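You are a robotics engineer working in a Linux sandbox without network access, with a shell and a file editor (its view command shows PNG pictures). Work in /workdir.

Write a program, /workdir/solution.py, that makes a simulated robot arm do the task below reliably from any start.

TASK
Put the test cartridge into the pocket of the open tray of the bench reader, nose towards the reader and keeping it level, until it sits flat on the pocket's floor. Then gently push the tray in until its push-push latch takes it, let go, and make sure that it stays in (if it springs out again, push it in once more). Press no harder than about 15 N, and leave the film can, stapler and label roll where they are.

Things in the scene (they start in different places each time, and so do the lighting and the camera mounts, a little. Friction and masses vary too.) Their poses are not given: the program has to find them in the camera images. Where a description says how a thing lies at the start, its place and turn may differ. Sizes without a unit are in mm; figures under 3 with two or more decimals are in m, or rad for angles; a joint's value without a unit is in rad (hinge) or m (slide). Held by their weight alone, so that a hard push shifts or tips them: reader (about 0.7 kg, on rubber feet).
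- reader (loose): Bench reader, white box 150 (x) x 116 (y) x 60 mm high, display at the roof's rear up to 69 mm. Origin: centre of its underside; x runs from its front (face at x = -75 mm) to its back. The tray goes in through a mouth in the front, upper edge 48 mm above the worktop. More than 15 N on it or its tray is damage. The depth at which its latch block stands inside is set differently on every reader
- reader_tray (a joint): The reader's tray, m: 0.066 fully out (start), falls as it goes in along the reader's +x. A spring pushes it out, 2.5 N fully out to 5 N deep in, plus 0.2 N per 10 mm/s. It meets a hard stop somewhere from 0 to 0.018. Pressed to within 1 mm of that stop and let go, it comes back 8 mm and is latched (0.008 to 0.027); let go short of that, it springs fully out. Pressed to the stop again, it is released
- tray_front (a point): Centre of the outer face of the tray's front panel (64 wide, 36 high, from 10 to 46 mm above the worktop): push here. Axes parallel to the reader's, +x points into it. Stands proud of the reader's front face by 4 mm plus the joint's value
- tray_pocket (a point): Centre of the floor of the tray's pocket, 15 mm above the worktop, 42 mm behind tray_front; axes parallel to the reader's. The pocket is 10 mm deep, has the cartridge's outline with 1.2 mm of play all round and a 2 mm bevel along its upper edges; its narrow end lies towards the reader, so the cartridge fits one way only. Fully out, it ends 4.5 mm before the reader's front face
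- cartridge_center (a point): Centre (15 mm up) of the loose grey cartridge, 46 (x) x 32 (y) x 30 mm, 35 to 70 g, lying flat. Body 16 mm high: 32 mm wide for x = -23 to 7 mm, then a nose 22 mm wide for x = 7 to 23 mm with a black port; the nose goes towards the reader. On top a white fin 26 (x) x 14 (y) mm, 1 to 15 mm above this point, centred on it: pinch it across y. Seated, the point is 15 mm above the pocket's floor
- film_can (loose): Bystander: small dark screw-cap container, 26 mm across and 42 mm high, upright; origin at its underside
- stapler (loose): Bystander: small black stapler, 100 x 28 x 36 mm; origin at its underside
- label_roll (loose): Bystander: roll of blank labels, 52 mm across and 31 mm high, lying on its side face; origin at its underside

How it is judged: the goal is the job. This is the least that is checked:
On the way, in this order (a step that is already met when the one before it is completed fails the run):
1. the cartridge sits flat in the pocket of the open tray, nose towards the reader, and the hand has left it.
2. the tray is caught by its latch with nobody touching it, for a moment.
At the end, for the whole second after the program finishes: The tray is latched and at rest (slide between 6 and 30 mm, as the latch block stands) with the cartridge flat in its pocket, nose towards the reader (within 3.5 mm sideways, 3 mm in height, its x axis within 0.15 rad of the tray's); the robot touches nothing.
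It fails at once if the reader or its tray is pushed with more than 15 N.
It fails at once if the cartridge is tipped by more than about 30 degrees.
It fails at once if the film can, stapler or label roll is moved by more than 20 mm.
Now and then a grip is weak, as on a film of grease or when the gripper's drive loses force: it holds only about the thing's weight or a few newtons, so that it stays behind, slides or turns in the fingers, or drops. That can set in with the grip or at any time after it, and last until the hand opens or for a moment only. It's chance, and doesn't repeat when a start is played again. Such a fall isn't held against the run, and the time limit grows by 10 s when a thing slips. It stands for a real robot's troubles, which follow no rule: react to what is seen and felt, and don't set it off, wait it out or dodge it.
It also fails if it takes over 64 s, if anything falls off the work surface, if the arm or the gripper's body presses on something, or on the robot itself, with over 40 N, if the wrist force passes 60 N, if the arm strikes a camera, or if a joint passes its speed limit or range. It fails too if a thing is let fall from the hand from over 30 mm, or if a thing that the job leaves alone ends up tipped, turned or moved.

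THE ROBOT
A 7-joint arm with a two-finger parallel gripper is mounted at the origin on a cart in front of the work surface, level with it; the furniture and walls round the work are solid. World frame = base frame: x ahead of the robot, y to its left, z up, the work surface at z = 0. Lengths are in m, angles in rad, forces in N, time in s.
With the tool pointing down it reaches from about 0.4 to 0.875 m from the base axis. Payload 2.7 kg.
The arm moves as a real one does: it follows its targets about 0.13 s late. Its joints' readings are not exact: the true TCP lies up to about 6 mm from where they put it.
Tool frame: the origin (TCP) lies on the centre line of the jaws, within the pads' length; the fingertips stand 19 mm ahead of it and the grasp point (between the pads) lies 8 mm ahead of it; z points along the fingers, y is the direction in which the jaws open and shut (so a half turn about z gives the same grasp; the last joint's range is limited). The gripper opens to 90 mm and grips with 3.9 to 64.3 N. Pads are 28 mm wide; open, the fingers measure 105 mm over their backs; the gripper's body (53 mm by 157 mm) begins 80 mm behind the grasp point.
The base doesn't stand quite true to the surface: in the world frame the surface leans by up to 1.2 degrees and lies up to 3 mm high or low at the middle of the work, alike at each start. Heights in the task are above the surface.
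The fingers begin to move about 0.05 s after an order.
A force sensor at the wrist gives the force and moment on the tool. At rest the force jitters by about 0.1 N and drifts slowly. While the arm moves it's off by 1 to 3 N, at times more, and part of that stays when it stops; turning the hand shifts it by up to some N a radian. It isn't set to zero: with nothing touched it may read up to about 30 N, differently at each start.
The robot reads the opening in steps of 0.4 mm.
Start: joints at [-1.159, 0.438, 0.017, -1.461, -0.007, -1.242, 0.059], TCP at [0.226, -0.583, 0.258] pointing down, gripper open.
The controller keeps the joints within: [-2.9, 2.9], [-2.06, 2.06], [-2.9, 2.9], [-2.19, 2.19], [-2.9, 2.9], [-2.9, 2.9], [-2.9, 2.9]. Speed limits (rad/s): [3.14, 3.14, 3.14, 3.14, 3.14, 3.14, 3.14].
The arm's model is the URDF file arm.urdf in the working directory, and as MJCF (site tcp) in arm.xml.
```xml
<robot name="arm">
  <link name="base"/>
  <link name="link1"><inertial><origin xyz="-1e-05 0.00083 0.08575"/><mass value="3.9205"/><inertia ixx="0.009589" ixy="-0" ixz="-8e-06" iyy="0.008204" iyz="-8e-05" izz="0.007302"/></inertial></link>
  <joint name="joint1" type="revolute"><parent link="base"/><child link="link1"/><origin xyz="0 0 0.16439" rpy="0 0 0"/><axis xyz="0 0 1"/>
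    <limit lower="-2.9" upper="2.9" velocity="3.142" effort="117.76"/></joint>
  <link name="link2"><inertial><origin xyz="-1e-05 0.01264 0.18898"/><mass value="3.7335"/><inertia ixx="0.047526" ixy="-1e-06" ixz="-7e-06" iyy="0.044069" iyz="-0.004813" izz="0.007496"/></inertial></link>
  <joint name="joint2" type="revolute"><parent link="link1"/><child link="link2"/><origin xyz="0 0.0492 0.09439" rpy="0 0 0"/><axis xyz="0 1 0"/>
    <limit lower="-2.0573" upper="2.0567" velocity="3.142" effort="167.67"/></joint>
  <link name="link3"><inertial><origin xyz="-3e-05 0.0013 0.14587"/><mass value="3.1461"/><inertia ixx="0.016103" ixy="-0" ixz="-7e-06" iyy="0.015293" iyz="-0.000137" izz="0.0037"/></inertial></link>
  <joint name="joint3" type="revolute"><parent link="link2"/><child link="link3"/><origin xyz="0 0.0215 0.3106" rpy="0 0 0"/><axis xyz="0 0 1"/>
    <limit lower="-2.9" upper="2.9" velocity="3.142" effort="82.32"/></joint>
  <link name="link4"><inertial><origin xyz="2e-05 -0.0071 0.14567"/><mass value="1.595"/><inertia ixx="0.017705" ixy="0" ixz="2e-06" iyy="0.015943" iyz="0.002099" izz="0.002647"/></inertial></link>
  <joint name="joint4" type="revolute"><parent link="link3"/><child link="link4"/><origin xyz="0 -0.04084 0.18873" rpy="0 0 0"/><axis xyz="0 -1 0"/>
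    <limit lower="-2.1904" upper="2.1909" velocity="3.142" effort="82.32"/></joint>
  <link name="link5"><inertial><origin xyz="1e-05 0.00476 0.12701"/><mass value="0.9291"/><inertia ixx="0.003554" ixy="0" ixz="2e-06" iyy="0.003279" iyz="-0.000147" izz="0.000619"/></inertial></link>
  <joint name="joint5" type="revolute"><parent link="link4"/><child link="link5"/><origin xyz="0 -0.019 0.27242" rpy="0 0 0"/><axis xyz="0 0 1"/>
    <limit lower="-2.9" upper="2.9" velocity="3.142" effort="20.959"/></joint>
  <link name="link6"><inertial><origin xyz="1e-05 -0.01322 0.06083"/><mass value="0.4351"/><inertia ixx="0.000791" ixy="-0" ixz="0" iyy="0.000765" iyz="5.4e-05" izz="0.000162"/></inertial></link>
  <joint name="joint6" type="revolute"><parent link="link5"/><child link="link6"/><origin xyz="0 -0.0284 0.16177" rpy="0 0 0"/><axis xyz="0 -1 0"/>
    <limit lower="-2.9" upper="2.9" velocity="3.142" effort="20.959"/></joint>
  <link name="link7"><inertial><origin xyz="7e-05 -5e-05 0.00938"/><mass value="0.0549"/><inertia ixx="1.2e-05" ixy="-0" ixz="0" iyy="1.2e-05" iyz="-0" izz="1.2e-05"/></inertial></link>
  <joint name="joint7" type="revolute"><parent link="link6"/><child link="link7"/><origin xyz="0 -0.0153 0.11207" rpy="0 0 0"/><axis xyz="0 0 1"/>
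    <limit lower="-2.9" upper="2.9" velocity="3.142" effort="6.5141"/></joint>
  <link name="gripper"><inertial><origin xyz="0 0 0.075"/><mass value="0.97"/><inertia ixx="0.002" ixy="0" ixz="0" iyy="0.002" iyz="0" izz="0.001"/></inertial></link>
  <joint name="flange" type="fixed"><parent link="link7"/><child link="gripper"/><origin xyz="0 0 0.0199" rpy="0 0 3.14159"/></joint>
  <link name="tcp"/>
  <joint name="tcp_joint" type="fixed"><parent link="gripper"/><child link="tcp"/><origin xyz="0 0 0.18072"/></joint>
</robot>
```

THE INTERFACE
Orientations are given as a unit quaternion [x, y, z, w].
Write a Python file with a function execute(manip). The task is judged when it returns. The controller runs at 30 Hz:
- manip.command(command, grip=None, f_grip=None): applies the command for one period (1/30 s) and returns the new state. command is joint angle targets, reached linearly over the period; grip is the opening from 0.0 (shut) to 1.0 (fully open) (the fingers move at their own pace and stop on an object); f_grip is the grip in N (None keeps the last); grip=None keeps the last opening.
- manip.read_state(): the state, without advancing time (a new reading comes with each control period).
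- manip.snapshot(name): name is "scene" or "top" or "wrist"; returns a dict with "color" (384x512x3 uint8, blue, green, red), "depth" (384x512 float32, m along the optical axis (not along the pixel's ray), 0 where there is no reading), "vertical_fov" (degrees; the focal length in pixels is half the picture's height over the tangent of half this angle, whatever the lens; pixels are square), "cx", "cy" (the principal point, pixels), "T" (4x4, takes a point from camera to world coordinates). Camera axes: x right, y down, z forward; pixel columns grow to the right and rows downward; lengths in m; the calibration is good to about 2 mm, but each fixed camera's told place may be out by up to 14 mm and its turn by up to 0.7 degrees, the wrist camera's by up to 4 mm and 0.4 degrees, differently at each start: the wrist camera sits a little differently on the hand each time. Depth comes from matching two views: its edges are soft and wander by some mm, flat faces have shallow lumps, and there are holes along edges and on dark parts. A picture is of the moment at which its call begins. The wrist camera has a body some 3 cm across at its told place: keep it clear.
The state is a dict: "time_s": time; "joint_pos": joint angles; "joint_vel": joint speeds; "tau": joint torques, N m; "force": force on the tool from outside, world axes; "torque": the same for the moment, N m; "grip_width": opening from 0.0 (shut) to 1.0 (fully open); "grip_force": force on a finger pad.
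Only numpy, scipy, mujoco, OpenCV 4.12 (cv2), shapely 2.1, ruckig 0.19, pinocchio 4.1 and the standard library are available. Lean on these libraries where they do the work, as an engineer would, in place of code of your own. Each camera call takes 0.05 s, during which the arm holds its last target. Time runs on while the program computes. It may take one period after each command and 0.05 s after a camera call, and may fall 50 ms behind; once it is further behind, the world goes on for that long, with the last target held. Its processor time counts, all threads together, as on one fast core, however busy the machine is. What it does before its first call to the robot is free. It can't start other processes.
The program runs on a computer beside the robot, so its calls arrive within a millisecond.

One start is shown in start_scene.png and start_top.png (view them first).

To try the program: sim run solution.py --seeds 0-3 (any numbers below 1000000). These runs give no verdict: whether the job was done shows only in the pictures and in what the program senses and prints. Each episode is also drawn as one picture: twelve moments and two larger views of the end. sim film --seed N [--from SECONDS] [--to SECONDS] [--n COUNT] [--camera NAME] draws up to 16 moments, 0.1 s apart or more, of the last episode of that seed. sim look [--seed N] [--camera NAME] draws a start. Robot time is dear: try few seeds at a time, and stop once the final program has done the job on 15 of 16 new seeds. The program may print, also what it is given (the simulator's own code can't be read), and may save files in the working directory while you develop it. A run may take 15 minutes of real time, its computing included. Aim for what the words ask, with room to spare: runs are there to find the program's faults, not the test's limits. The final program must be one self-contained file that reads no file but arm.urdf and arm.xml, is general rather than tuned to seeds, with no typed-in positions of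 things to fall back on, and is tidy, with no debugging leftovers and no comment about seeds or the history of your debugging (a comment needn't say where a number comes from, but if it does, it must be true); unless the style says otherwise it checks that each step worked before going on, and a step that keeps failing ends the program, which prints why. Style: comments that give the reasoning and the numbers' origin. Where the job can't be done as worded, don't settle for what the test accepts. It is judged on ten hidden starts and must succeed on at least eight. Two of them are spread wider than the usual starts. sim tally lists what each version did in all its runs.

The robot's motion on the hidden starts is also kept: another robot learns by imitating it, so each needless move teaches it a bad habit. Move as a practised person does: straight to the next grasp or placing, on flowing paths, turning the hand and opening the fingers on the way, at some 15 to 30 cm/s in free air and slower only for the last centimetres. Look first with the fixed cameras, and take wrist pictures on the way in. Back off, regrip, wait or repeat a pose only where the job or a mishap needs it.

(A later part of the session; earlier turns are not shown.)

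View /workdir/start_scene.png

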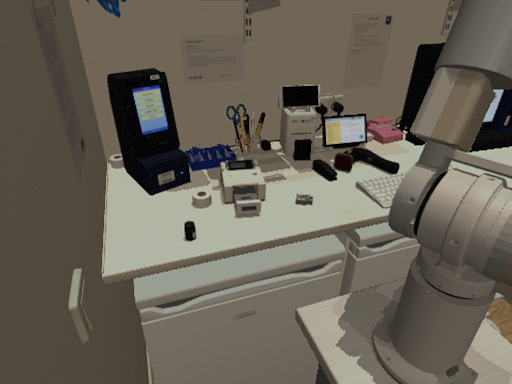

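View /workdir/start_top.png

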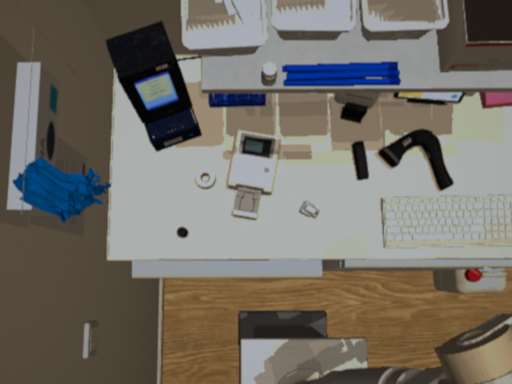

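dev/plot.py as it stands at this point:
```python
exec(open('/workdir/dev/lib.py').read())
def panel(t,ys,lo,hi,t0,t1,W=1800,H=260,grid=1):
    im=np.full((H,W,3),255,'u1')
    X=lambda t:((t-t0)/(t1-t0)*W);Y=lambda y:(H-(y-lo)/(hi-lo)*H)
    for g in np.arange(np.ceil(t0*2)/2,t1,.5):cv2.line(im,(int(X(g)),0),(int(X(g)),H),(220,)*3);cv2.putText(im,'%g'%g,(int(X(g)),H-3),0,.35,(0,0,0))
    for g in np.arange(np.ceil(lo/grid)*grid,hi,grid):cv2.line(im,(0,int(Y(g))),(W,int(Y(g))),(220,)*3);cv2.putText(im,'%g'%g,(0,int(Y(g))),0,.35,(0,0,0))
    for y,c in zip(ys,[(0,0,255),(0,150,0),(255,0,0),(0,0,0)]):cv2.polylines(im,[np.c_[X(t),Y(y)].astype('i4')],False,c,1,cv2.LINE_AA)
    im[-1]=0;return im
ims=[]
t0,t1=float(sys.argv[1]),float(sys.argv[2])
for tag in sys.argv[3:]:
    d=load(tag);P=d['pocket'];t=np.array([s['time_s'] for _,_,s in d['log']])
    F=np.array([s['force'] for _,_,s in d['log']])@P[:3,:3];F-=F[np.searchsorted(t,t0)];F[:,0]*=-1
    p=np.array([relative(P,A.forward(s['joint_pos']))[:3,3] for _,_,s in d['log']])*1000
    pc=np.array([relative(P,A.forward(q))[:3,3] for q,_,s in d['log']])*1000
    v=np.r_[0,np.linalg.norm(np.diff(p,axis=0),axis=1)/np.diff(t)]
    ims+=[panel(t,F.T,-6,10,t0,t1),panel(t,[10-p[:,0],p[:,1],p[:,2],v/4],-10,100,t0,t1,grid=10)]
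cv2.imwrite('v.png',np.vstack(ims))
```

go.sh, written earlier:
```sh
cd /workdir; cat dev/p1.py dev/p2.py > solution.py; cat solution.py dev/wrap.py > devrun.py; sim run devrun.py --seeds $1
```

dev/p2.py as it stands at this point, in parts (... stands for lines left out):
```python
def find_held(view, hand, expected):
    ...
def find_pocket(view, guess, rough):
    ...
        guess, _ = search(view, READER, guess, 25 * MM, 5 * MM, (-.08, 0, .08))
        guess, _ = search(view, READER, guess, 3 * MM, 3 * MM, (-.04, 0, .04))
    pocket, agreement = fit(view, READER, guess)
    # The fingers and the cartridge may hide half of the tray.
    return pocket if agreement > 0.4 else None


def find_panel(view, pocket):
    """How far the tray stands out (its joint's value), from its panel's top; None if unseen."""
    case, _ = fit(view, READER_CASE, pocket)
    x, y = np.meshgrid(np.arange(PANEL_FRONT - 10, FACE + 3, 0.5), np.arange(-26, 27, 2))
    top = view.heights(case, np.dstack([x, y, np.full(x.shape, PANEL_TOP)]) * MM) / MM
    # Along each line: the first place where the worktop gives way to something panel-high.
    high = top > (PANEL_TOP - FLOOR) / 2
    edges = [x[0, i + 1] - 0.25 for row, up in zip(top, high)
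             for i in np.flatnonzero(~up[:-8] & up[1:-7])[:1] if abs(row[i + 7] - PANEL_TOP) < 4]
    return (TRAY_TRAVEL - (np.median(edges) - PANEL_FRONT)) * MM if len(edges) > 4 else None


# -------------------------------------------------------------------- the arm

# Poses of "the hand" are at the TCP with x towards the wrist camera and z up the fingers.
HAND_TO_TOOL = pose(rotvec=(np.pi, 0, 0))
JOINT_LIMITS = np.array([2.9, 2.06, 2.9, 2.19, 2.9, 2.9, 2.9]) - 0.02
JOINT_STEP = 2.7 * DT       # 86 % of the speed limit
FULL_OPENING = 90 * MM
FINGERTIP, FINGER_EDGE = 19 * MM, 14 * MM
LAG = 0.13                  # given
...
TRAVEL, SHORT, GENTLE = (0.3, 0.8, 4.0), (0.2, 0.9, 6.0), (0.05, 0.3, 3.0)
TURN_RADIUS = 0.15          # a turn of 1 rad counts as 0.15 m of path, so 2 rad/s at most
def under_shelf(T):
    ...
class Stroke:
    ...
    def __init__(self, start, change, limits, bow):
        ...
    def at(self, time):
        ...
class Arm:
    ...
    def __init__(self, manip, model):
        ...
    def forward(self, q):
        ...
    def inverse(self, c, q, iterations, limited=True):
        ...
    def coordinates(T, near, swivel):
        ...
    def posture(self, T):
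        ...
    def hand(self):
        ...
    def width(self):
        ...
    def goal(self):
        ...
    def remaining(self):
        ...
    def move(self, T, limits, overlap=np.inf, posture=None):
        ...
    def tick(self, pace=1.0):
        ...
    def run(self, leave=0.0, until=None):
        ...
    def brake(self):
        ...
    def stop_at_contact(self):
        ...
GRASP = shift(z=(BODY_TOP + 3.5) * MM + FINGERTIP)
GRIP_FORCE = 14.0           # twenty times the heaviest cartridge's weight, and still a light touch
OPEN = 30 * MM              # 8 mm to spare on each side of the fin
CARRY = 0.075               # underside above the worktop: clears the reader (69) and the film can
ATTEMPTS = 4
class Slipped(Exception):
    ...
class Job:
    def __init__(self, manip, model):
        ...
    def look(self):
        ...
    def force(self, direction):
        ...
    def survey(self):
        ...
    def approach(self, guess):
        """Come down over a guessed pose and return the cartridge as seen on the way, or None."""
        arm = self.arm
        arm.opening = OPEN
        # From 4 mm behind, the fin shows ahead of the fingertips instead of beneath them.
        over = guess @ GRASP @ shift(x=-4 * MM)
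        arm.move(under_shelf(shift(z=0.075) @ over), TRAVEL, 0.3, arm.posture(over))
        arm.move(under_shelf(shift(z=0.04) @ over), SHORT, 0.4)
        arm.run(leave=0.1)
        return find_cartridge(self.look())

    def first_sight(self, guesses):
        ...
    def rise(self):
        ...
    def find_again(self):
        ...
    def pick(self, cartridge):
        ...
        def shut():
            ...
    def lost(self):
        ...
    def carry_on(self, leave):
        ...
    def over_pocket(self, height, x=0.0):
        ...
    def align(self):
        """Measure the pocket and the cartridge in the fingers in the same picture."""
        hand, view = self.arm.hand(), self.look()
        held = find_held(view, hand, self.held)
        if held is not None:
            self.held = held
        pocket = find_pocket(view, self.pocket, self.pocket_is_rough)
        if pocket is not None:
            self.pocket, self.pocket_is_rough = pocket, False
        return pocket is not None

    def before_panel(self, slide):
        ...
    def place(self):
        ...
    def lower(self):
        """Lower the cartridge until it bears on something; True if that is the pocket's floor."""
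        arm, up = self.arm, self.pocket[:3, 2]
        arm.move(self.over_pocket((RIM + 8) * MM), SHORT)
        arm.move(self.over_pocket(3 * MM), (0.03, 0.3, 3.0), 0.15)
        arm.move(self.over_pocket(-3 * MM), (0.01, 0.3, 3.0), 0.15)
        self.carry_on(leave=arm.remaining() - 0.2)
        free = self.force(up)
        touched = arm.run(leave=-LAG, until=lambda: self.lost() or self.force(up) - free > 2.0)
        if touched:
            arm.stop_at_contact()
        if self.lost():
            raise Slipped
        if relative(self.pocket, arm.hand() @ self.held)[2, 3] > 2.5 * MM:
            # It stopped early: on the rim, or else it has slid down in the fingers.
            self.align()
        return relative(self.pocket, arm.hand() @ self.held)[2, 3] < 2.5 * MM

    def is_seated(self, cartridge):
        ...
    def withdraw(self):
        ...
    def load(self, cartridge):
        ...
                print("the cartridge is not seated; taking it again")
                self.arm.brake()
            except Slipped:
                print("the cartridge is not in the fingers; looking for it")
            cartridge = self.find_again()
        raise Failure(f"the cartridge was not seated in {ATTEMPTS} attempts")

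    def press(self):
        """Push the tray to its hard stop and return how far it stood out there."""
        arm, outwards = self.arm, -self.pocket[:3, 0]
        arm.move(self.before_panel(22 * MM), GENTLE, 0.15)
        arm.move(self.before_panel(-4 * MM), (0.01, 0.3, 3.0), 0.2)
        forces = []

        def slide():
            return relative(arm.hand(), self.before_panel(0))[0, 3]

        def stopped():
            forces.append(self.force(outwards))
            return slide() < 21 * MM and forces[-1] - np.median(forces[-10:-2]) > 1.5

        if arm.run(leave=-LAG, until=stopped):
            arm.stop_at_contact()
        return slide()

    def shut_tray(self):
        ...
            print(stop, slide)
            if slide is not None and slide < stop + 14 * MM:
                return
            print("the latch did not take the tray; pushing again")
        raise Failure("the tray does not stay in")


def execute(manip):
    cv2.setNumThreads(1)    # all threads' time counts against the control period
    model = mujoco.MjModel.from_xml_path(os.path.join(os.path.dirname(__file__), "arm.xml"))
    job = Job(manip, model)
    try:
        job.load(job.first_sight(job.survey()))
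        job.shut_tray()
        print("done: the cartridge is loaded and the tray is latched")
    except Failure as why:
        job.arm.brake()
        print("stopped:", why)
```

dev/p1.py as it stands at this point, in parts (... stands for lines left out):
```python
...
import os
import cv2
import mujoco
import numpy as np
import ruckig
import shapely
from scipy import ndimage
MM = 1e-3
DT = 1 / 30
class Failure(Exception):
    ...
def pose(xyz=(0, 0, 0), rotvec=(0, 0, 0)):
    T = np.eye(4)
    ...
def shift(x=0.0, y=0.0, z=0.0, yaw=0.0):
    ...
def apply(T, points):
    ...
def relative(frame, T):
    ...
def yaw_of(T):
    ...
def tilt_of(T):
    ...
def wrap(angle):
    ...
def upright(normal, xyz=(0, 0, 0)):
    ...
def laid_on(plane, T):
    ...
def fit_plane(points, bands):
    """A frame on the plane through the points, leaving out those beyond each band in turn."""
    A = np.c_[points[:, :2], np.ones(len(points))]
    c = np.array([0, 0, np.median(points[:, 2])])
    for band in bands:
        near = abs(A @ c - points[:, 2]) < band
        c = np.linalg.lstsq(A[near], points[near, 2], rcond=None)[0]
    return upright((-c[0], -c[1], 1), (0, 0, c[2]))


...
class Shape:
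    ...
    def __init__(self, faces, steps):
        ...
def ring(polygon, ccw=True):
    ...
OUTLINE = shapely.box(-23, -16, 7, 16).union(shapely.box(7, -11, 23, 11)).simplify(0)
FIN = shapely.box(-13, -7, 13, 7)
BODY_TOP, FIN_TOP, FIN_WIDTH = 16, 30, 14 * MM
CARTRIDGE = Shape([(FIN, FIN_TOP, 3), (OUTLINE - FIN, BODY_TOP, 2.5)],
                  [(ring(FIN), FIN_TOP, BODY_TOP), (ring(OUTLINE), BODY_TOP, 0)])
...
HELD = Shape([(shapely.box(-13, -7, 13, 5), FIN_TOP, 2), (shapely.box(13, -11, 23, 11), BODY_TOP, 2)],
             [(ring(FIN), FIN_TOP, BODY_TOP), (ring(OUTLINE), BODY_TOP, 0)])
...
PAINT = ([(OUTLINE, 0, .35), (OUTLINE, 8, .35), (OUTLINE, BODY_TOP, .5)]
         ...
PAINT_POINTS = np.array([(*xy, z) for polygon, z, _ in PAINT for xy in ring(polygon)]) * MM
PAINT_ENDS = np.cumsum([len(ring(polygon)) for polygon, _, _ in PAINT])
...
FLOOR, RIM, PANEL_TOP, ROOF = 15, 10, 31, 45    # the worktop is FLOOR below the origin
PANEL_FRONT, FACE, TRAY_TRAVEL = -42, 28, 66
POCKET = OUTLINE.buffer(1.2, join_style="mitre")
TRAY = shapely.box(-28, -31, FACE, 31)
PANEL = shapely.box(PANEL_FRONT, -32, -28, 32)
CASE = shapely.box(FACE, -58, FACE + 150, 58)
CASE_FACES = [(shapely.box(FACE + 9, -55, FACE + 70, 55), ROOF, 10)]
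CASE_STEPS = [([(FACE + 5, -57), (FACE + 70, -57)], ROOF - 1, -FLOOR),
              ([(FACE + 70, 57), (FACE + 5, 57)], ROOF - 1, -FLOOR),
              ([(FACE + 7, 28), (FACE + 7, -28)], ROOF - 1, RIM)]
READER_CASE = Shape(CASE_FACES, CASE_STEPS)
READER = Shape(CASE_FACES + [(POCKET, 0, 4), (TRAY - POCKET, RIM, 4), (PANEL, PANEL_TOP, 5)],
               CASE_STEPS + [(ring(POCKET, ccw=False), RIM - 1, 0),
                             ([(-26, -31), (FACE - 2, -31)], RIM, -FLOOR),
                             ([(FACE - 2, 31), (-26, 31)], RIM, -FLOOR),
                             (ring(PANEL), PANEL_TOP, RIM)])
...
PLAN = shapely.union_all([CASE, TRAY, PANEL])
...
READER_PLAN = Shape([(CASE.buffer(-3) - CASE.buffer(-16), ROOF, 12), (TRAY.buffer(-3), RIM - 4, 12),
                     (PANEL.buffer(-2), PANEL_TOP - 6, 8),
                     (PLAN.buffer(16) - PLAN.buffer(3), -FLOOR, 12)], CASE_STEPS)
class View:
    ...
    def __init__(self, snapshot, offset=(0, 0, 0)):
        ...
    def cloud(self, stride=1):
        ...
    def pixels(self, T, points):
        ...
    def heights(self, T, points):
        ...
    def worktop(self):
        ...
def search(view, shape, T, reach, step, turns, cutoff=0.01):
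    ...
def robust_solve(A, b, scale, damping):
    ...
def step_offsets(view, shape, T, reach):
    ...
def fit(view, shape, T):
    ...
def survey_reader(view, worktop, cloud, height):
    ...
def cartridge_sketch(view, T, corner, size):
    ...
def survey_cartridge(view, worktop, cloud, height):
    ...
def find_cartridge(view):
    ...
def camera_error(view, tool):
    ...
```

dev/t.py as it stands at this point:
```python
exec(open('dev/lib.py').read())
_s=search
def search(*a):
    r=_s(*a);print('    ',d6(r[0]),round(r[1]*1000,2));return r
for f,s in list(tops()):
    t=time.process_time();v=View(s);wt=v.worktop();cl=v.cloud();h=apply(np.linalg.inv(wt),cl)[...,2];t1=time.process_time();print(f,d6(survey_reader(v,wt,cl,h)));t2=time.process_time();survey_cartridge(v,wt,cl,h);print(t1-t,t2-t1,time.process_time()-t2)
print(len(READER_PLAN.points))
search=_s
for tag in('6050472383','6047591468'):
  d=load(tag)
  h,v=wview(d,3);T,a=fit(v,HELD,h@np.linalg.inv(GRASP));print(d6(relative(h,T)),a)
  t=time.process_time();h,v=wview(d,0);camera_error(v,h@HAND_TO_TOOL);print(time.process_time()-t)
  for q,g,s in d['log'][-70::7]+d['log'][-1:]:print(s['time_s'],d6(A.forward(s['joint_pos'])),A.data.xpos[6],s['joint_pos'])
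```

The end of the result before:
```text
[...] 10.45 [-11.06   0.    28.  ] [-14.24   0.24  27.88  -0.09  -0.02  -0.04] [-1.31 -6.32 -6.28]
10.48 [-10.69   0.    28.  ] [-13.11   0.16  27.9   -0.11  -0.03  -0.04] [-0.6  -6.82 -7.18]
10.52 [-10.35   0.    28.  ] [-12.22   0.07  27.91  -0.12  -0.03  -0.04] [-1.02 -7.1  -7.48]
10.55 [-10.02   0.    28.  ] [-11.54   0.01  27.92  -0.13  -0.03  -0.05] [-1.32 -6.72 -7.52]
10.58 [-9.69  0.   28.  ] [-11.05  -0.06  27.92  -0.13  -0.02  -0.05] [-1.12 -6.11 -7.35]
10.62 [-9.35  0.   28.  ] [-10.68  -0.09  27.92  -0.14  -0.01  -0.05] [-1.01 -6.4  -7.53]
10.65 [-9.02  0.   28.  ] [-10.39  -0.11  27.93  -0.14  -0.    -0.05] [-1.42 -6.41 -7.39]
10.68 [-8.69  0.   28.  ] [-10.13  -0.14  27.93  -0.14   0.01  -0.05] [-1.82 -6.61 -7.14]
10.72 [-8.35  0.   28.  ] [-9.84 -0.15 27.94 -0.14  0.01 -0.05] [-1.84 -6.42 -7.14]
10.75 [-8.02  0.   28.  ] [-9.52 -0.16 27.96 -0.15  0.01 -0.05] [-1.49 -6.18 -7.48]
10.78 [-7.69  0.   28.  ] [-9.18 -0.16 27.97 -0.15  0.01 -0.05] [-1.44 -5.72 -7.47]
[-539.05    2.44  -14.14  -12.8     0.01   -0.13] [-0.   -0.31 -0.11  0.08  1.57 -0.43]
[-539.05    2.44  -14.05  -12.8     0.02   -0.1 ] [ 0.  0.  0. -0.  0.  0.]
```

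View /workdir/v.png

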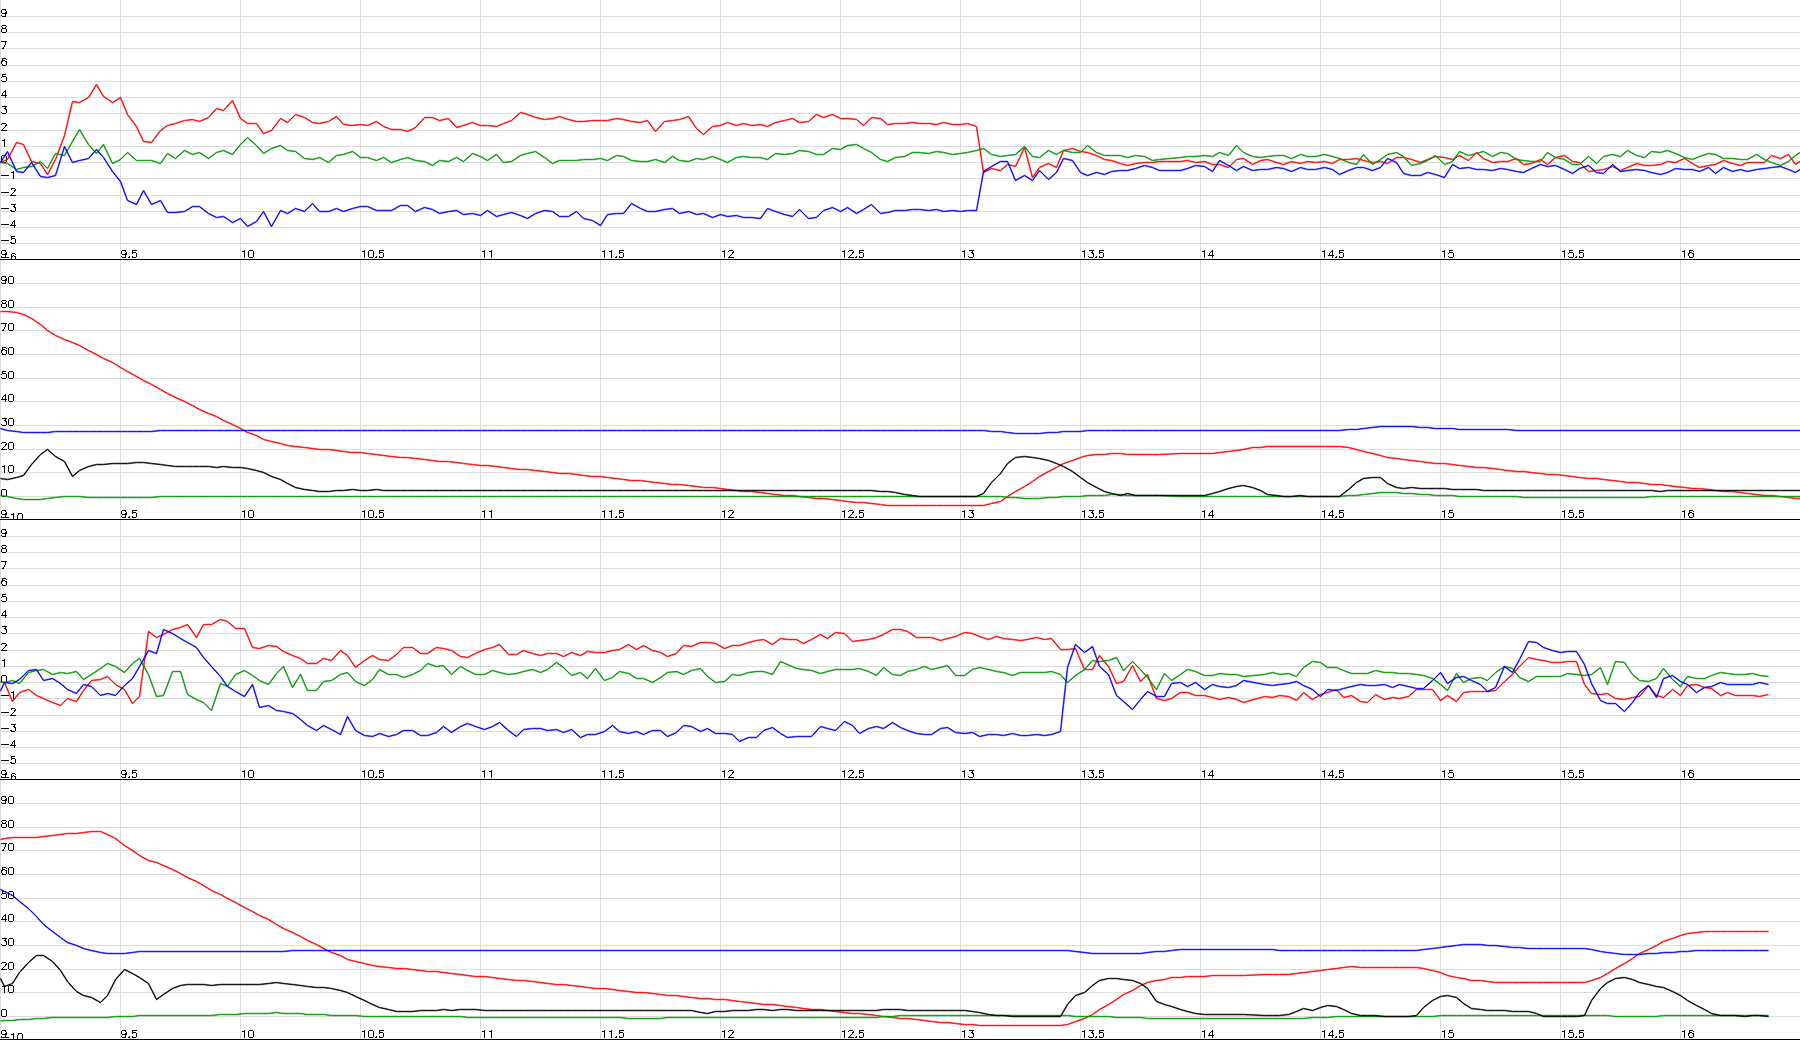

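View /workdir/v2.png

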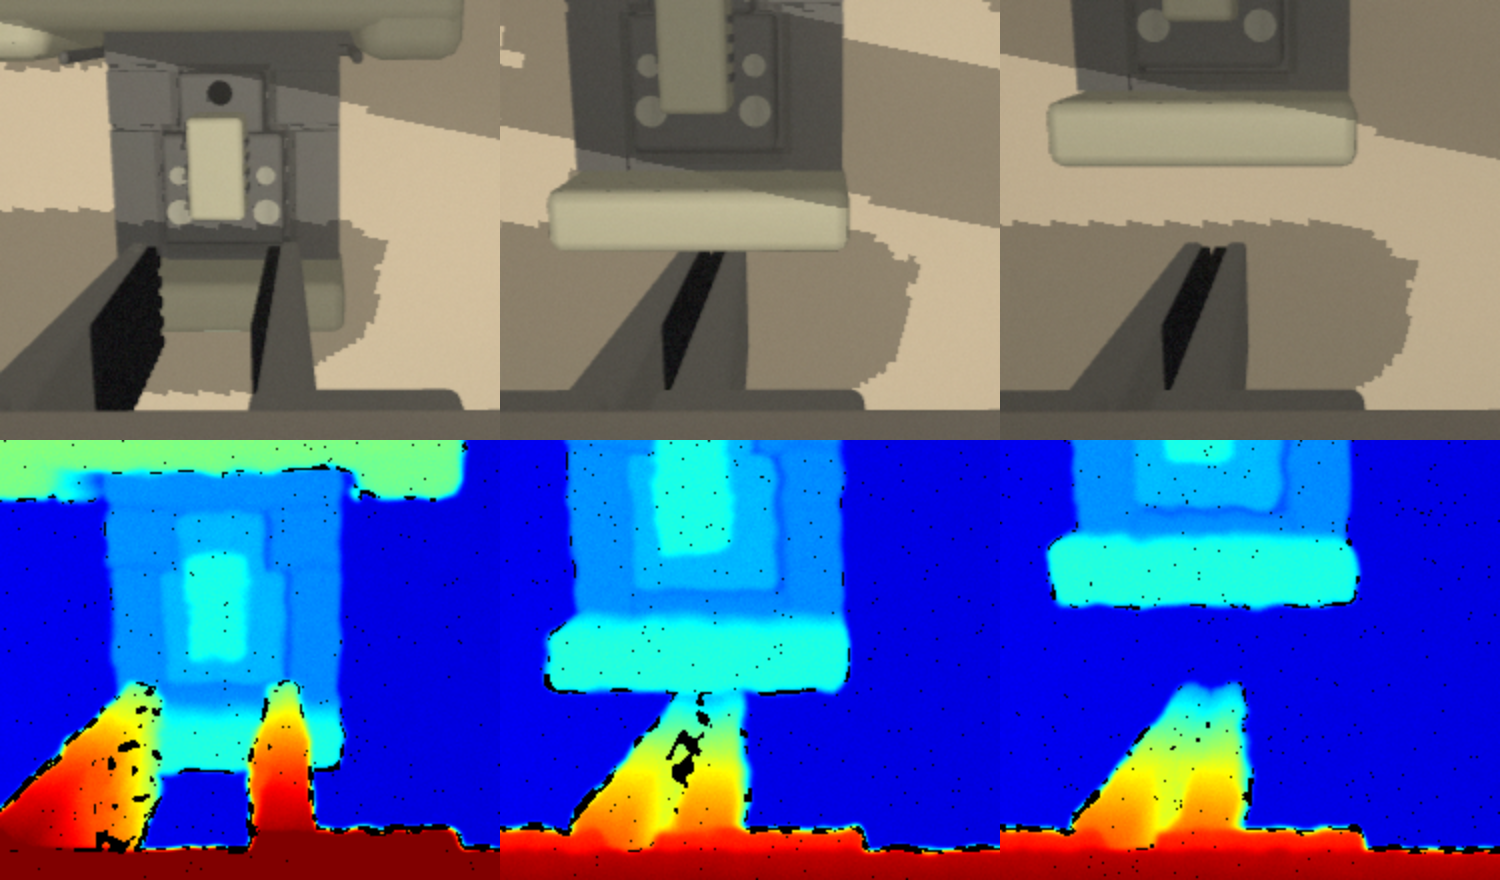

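```bash
cd /workdir; python3 - <<'E'
s=open('dev/p2.py').read()
a=s.index("def find_panel");b=s.index("# -------------------------------------------------------------------- the arm")
s=s[:a]+'''def find_tray(view, pocket):
    """How far the tray stands out (its joint's value) and how far the reader has been shoved
    from `pocket`, read off the panel's and the roof's front edges. None if either is unseen."""
    x, y = np.meshgrid(np.arange(PANEL_FRONT - 10, FACE + 100, 0.5), np.arange(-26, 27, 2))

    def front_edge(level):
        z = view.heights(pocket, np.dstack([x, y, np.full(x.shape, level)]) * MM) / MM
        # On each line, the first rise to a face at that level, which is flat 3 mm further on.
        found = ((z[:, :-12] < level - 7) & (z[:, 1:-11] >= level - 7)
                 & (abs(z[:, 7:-5] - level) < 3) & (abs(z[:, 12:] - level) < 3))
        lines = found.any(axis=1)
        return np.median(x[0, found.argmax(axis=1)[lines]]) if lines.sum() > 4 else None

    panel, roof = front_edge(PANEL_TOP), front_edge(ROOF)
    if panel is None or roof is None:
        return None
    shove = roof - (FACE + 7)
    return (TRAY_TRAVEL - (panel - shove - PANEL_FRONT)) * MM, shove * MM


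'''+s[b:]
a=s.index("    def press(self)");b=s.index("def execute")
s=s[:a]+'''    def press(self, slide):
        """Push a tray that stands out by `slide` to its hard stop."""
        arm, outwards, up = self.arm, -self.pocket[:3, 0], self.pocket[:3, 2]
        arm.move(self.before_panel(22 * MM), (0.035, 0.3, 3.0), 0.1)
        arm.move(self.before_panel(-4 * MM), (0.008, 0.3, 3.0), 0.2)
        forces, free = [], []

        def position():
            return relative(arm.hand(), self.before_panel(0))[0, 3]

        def stopped():
            forces.append(self.force(outwards))
            if position() > slide + 2 * MM:
                free.append(self.force(up))
            else:
                error = 2.0 - (self.force(up) - np.median(free[-6:]))
                arm.base[:3] -= up * np.clip(error * (0.8 if error > 0 else 0.3), -1, 2.5) * MM * DT
            return position() < 21 * MM and forces[-1] - np.median(forces[-10:-2]) > 1.5

        if arm.run(leave=-LAG, until=stopped):
            arm.stop_at_contact()
        return position()

    def shut_tray(self):
        arm = self.arm
        arm.opening = 0.0
        arm.move(self.before_panel((TRAY_TRAVEL + 12) * MM), SHORT, 0.3)
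        stop = self.press(TRAY_TRAVEL * MM)
        arm.move(self.before_panel(stop + 22 * MM), GENTLE)
        arm.run(leave=-0.3)
        print(stop, find_tray(self.look(), self.pocket))


'''+s[b:]
s=s.replace("(0.01, 0.3, 3.0), 0.15)","(0.007, 0.3, 3.0), 0.15)").replace("self.over_pocket(3 * MM), (0.03","self.over_pocket(2 * MM), (0.03")
s=s.replace("""        if held is not None:
            self.held = held
""","""        # The picture before the grasp showed all of it and is the better measure, unless it has moved.
        if held is not None:
            moved = relative(self.held, held)
            if np.linalg.norm(moved[:3, 3]) > 1.8 * MM or tilt_of(moved) > 0.04:
                self.held = held
""")
open('dev/p2.py','w').write(s)
s=open('dev/p1.py').read()
s=s.replace("""        near = abs(A @ c - points[:, 2]) < band""","""        near = abs(A @ c - points[:, 2]) < band""")
open('dev/p1.py','w').write(s)
E
sh dev/go.sh 0-1 | tee out.txt; python3 dev/plot.py 6.5 16 $(grep -o 'log [0-9]*' out.txt | cut -c5-)
python3 -c "
exec(open('dev/lib.py').read())
for tag in ('6188024498','6184574901'):
  d=load(tag)
  for i in (5,6,7): print(find_tray(wview(d,i)[1],d['pocket']))"
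```

View /workdir/v.png

```text
seed 0: stopped at 8.61 s: the program stopped with an error, or used up its computing time (8.61 s, 0.51 s of it while the program computed)
  peaks (forces smoothed over 0.04 s; joint_speed as a share of its limit): {'wrist_N': 3.88, 'joint_speed': 0.74}
  printed:
    numpy/_core/fromnumeric.py:3860: RuntimeWarning: Mean of empty slice.
      return _methods._mean(a, axis=axis, dtype=dtype,
    numpy/_core/_methods.py:144: RuntimeWarning: invalid value encountered in scalar divide
      ret = ret.dtype.type(ret / rcount)
    Traceback (most recent call last):
      File "/workdir/devrun.py", line 921, in execute
        try:_execute(M)
            ~~~~~~~~^^^
      File "/workdir/devrun.py", line 886, in execute
        job.shut_tray()
        ~~~~~~~~~~~~~^^
      File "/workdir/devrun.py", line 874, in shut_tray
        stop = self.press(TRAY_TRAVEL * MM)
      File "/workdir/devrun.py", line 908, in g
        t=manip.read_state()['time_s'];M.ev.append((name,t));r=f(self,*a);t1=manip.read_state()['time_s']
                                                               ~^^^^^^^^^
      File "/workdir/devrun.py", line 866, in press
        if arm.run(leave=-LAG, until=stopped):
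           ~~~~~~~^^^^^^^^^^^^^^^^^^^^^^^^^^^
      File "/workdir/devrun.py", line 589, in run
        self.tick()
        ~~~~~~~~~^^
      File "/workdir/devrun.py", line 579, in tick
        self.state = self.manip.command(self.q, self.opening / FULL_OPENING, self.grip_force)
                     ~~~~~~~~~~~~~~~~~~^^^^^^^^^^^^^^^^^^^^^^^^^^^^^^^^^^^^^^^^^^^^^^^^^^^^^^
      File "/workdir/devrun.py", line 900, in command
        st=s.m.command(q,g,f);s.log.append((q.copy(),g,st));return st
    ValueError: expected 7 finite numbers
    0.00-0.61 survey (array([-2. ,  0.2, -1.1]), [530.2, -87.6, 4.9, 90.0, 0.0, -0.7], [452.0, 134.0, 22.8, -15.0, 0.0, -0.7])
    0.61-3.29 approach [525.2, -83.9, -7.4, 89.6, -0.4, -0.6]
    3.29-4.36 pick ([-0.1, 0.0, -38.5, 0.0, 0.0, 0.0], 14.1)
    6.03-6.08 align ([-0.1, 0.0, -38.5, 0.0, 0.0, 0.0], [438.8, 135.0, 9.8, -14.1, -0.4, -1.2], True)
    6.61-6.66 align ([-0.1, 0.0, -38.5, 0.0, 0.0, 0.0], [438.3, 134.4, 10.1, -13.8, -0.1, -1.3], True)
    6.66-7.72 lower (np.True_, [0.1, 0.2, 0.2, 0.0, -0.0, -0.0])
    7.86-8.57 withdraw ([-0.1, 0.4, 0.2, 0.1, 0.2, 0.4], [438.1, 134.1, 10.1, -13.7, -0.2, -1.3])
    log 6335126139
seed 1: stopped at 8.58 s: the program stopped with an error, or used up its computing time (8.58 s, 0.35 s of it while the program computed)
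  peaks (forces smoothed over 0.04 s; joint_speed as a share of its limit): {'wrist_N': 4.14, 'joint_speed': 0.75}
  printed:
    numpy/_core/fromnumeric.py:3860: RuntimeWarning: Mean of empty slice.
      return _methods._mean(a, axis=axis, dtype=dtype,
    numpy/_core/_methods.py:144: RuntimeWarning: invalid value encountered in scalar divide
      ret = ret.dtype.type(ret / rcount)
    Traceback (most recent call last):
      File "/workdir/devrun.py", line 921, in execute
        try:_execute(M)
            ~~~~~~~~^^^
      File "/workdir/devrun.py", line 886, in execute
        job.shut_tray()
        ~~~~~~~~~~~~~^^
      File "/workdir/devrun.py", line 874, in shut_tray
        stop = self.press(TRAY_TRAVEL * MM)
      File "/workdir/devrun.py", line 908, in g
        t=manip.read_state()['time_s'];M.ev.append((name,t));r=f(self,*a);t1=manip.read_state()['time_s']
                                                               ~^^^^^^^^^
      File "/workdir/devrun.py", line 866, in press
        if arm.run(leave=-LAG, until=stopped):
           ~~~~~~~^^^^^^^^^^^^^^^^^^^^^^^^^^^
      File "/workdir/devrun.py", line 589, in run
        self.tick()
        ~~~~~~~~~^^
      File "/workdir/devrun.py", line 579, in tick
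        self.state = self.manip.command(self.q, self.opening / FULL_OPENING, self.grip_force)
                     ~~~~~~~~~~~~~~~~~~^^^^^^^^^^^^^^^^^^^^^^^^^^^^^^^^^^^^^^^^^^^^^^^^^^^^^^
      File "/workdir/devrun.py", line 900, in command
        st=s.m.command(q,g,f);s.log.append((q.copy(),g,st));return st
    ValueError: expected 7 finite numbers
    0.00-0.45 survey (array([-1.6, -3.6,  0.1]), [540.1, -121.0, -13.9, 150.0, 0.0, -1.1], [516.4, 131.5, 5.8, 10.1, 0.0, -1.1])
    0.45-3.10 approach [550.8, -135.5, -8.3, 149.8, -0.0, -1.3]
    3.10-4.13 pick ([1.5, 0.0, -38.9, 0.0, 0.0, 0.0], 14.1)
    6.10-6.15 align ([1.4, 0.1, -44.4, 0.0, -0.2, 0.0], [526.4, 117.6, 9.7, 12.4, -0.0, -1.0], True)
    6.72-6.77 align ([1.4, 0.1, -44.4, 0.0, -0.2, 0.0], [526.6, 117.2, 9.5, 12.8, -0.2, -1.1], True)
    6.77-7.77 lower (np.True_, [0.1, 0.2, 0.6, 0.0, -0.0, -0.0])
    7.90-8.55 withdraw ([0.9, 0.2, 0.2, 0.1, 0.4, -0.1], [526.5, 116.9, 9.7, 12.9, -0.2, -1.1])
    log 6335283392
seed 0 drawn, picture: /workdir/pics/film_13_0.png
seed 1 drawn, picture: /workdir/pics/film_13_1.png
2 run
(np.float64(0.065), np.float64(0.0))
None
None
(np.float64(0.0645), np.float64(0.0))
(np.float64(0.0635), np.float64(0.0505))
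None
```

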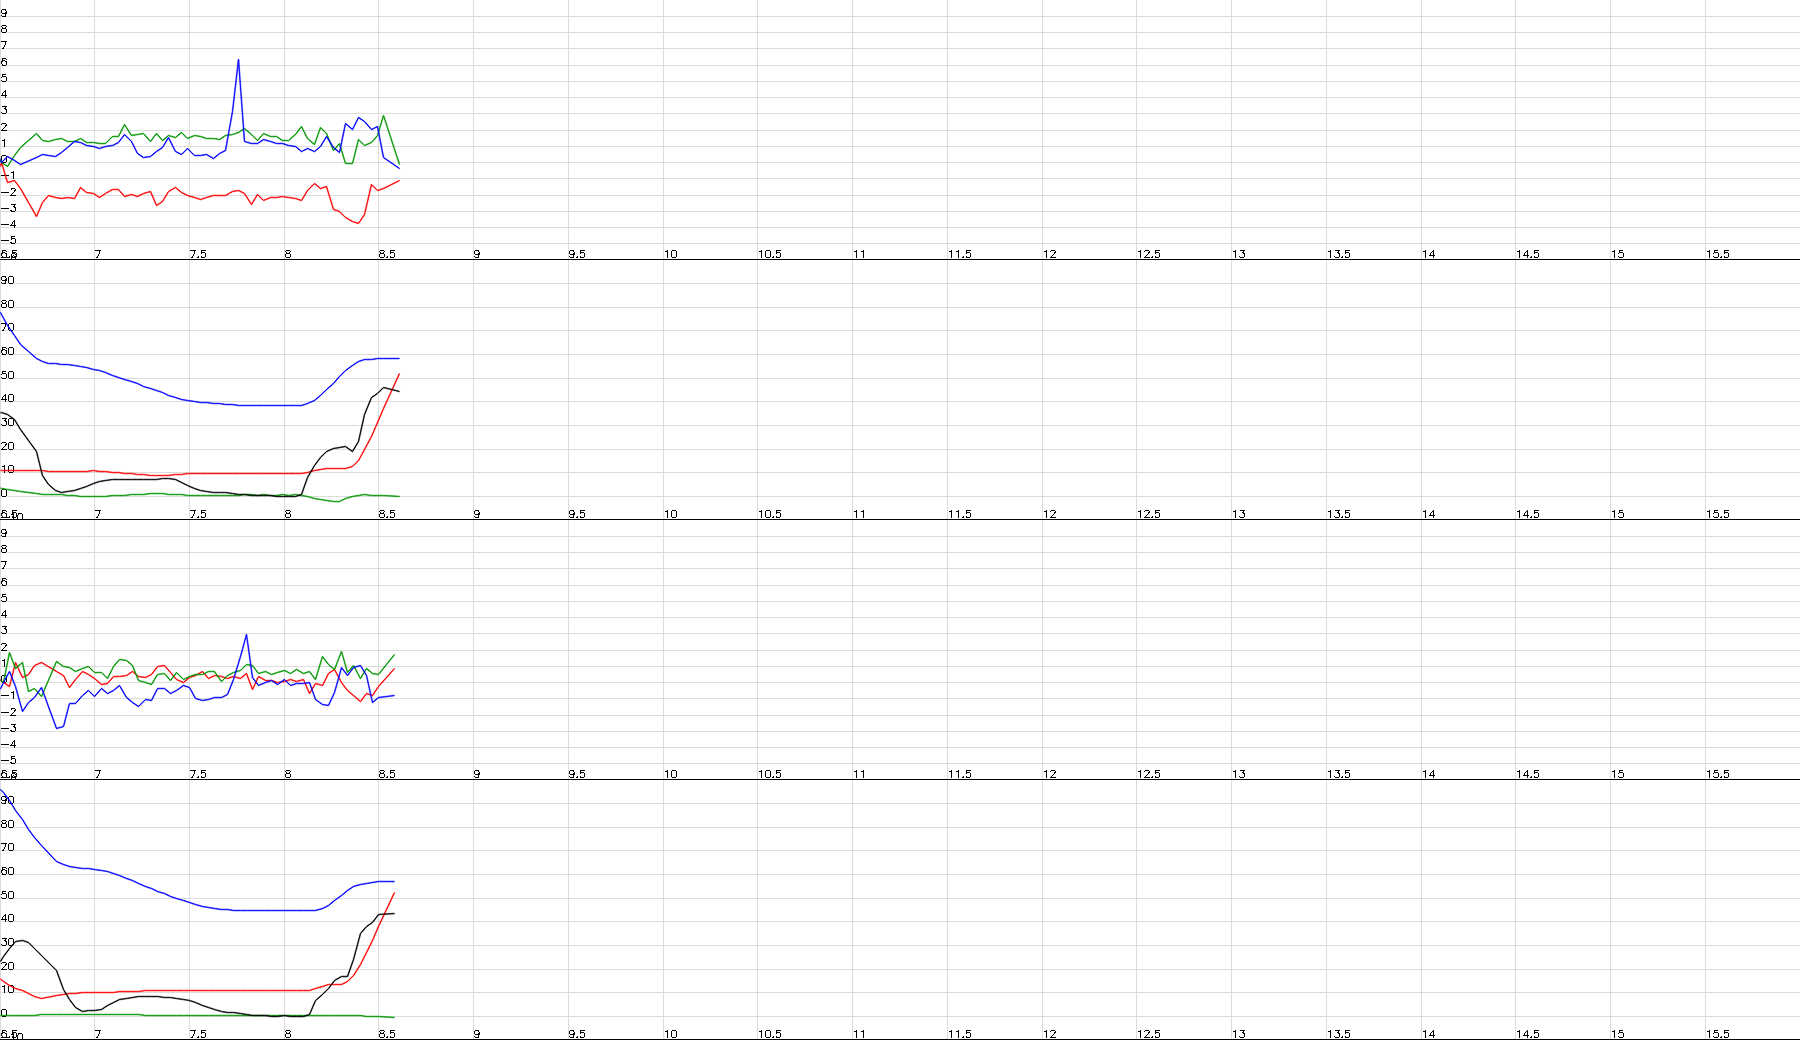

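```bash
cd /workdir; python3 - <<'E'
s=open('dev/p2.py').read()
s=s.replace("""        stop = self.press(TRAY""","""        arm.run(leave=0.1)
        stop = self.press(TRAY""")
open('dev/p2.py','w').write(s)
E
sh dev/go.sh 0-1 | tee out.txt; python3 dev/plot.py 9.1 16 $(grep -o 'log [0-9]*' out.txt | cut -c5-)
```

View /workdir/v.png

```text
seed 0: ran (16.27 s, 0.33 s of it while the program computed)
  peaks (forces smoothed over 0.04 s; joint_speed as a share of its limit): {'wrist_N': 5.92, 'joint_speed': 0.75}
  printed:
    0.00-0.37 survey (array([-2. ,  0.2, -1.1]), [528.1, -88.1, 4.8, 90.0, 0.1, -0.8], [452.0, 131.6, 22.9, -14.5, 0.1, -0.8])
    0.37-3.05 approach [525.4, -83.8, -7.4, 88.9, -0.6, -1.0]
    3.05-4.08 pick ([-0.0, 0.0, -38.6, 0.0, 0.0, 0.0], 14.1)
    5.75-5.80 align ([-0.0, 0.0, -38.6, 0.0, 0.0, 0.0], [438.9, 134.6, 10.0, -13.9, -0.3, -1.2], True)
    6.33-6.38 align ([-0.0, 0.0, -38.6, 0.0, 0.0, 0.0], [438.1, 134.4, 10.1, -13.9, -0.2, -1.3], True)
    6.38-7.42 lower (np.True_, [0.0, 0.1, 0.2, 0.0, -0.0, -0.0])
    7.55-8.27 withdraw ([-0.5, 0.2, 0.1, 0.7, 0.3, 0.7], [438.2, 134.1, 10.1, -13.9, -0.2, -1.1])
    8.73-13.83 press -0.003997641638937122
    -0.003997641638937122 (np.float64(0.02), np.float64(0.018000000000000002))
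    done: the cartridge is loaded and the tray is latched
    log 6380138598
seed 1: ran (16.44 s, 0.19 s of it while the program computed)
  peaks (forces smoothed over 0.04 s; joint_speed as a share of its limit): {'wrist_N': 6.0, 'joint_speed': 0.76}
  printed:
    0.00-0.29 survey (array([-1.6, -3.6,  0.1]), [540.8, -121.9, -13.3, 150.0, -0.0, -1.0], [518.1, 126.5, 6.1, 12.1, -0.0, -1.0])
    0.29-2.94 approach [550.8, -135.3, -8.3, 148.4, 0.2, -1.4]
    2.94-3.98 pick ([1.3, 0.0, -38.8, 0.0, 0.0, 0.0], 14.1)
    5.94-5.99 align ([1.3, 0.0, -38.8, 0.0, 0.0, 0.0], [526.6, 117.5, 9.6, 12.6, -0.1, -1.1], True)
    6.56-6.61 align ([1.3, 0.0, -38.8, 0.0, 0.0, 0.0], [526.4, 117.0, 9.8, 13.0, 0.1, -1.1], True)
    6.61-7.67 lower (np.True_, [0.0, 0.5, 0.1, 0.0, 0.0, -0.0])
    7.81-8.49 withdraw ([0.1, -0.2, 0.3, 0.8, 0.4, 0.5], [526.5, 117.1, 9.7, 12.8, -0.1, -1.0])
    8.96-14.06 press -0.0035785678086011075
    -0.0035785678086011075 (np.float64(0.0165), np.float64(0.0135))
    done: the cartridge is loaded and the tray is latched
    log 6381667617
seed 0 drawn, picture: /workdir/pics/film_15_0.png
seed 1 drawn, picture: /workdir/pics/film_15_1.png
2 run
```

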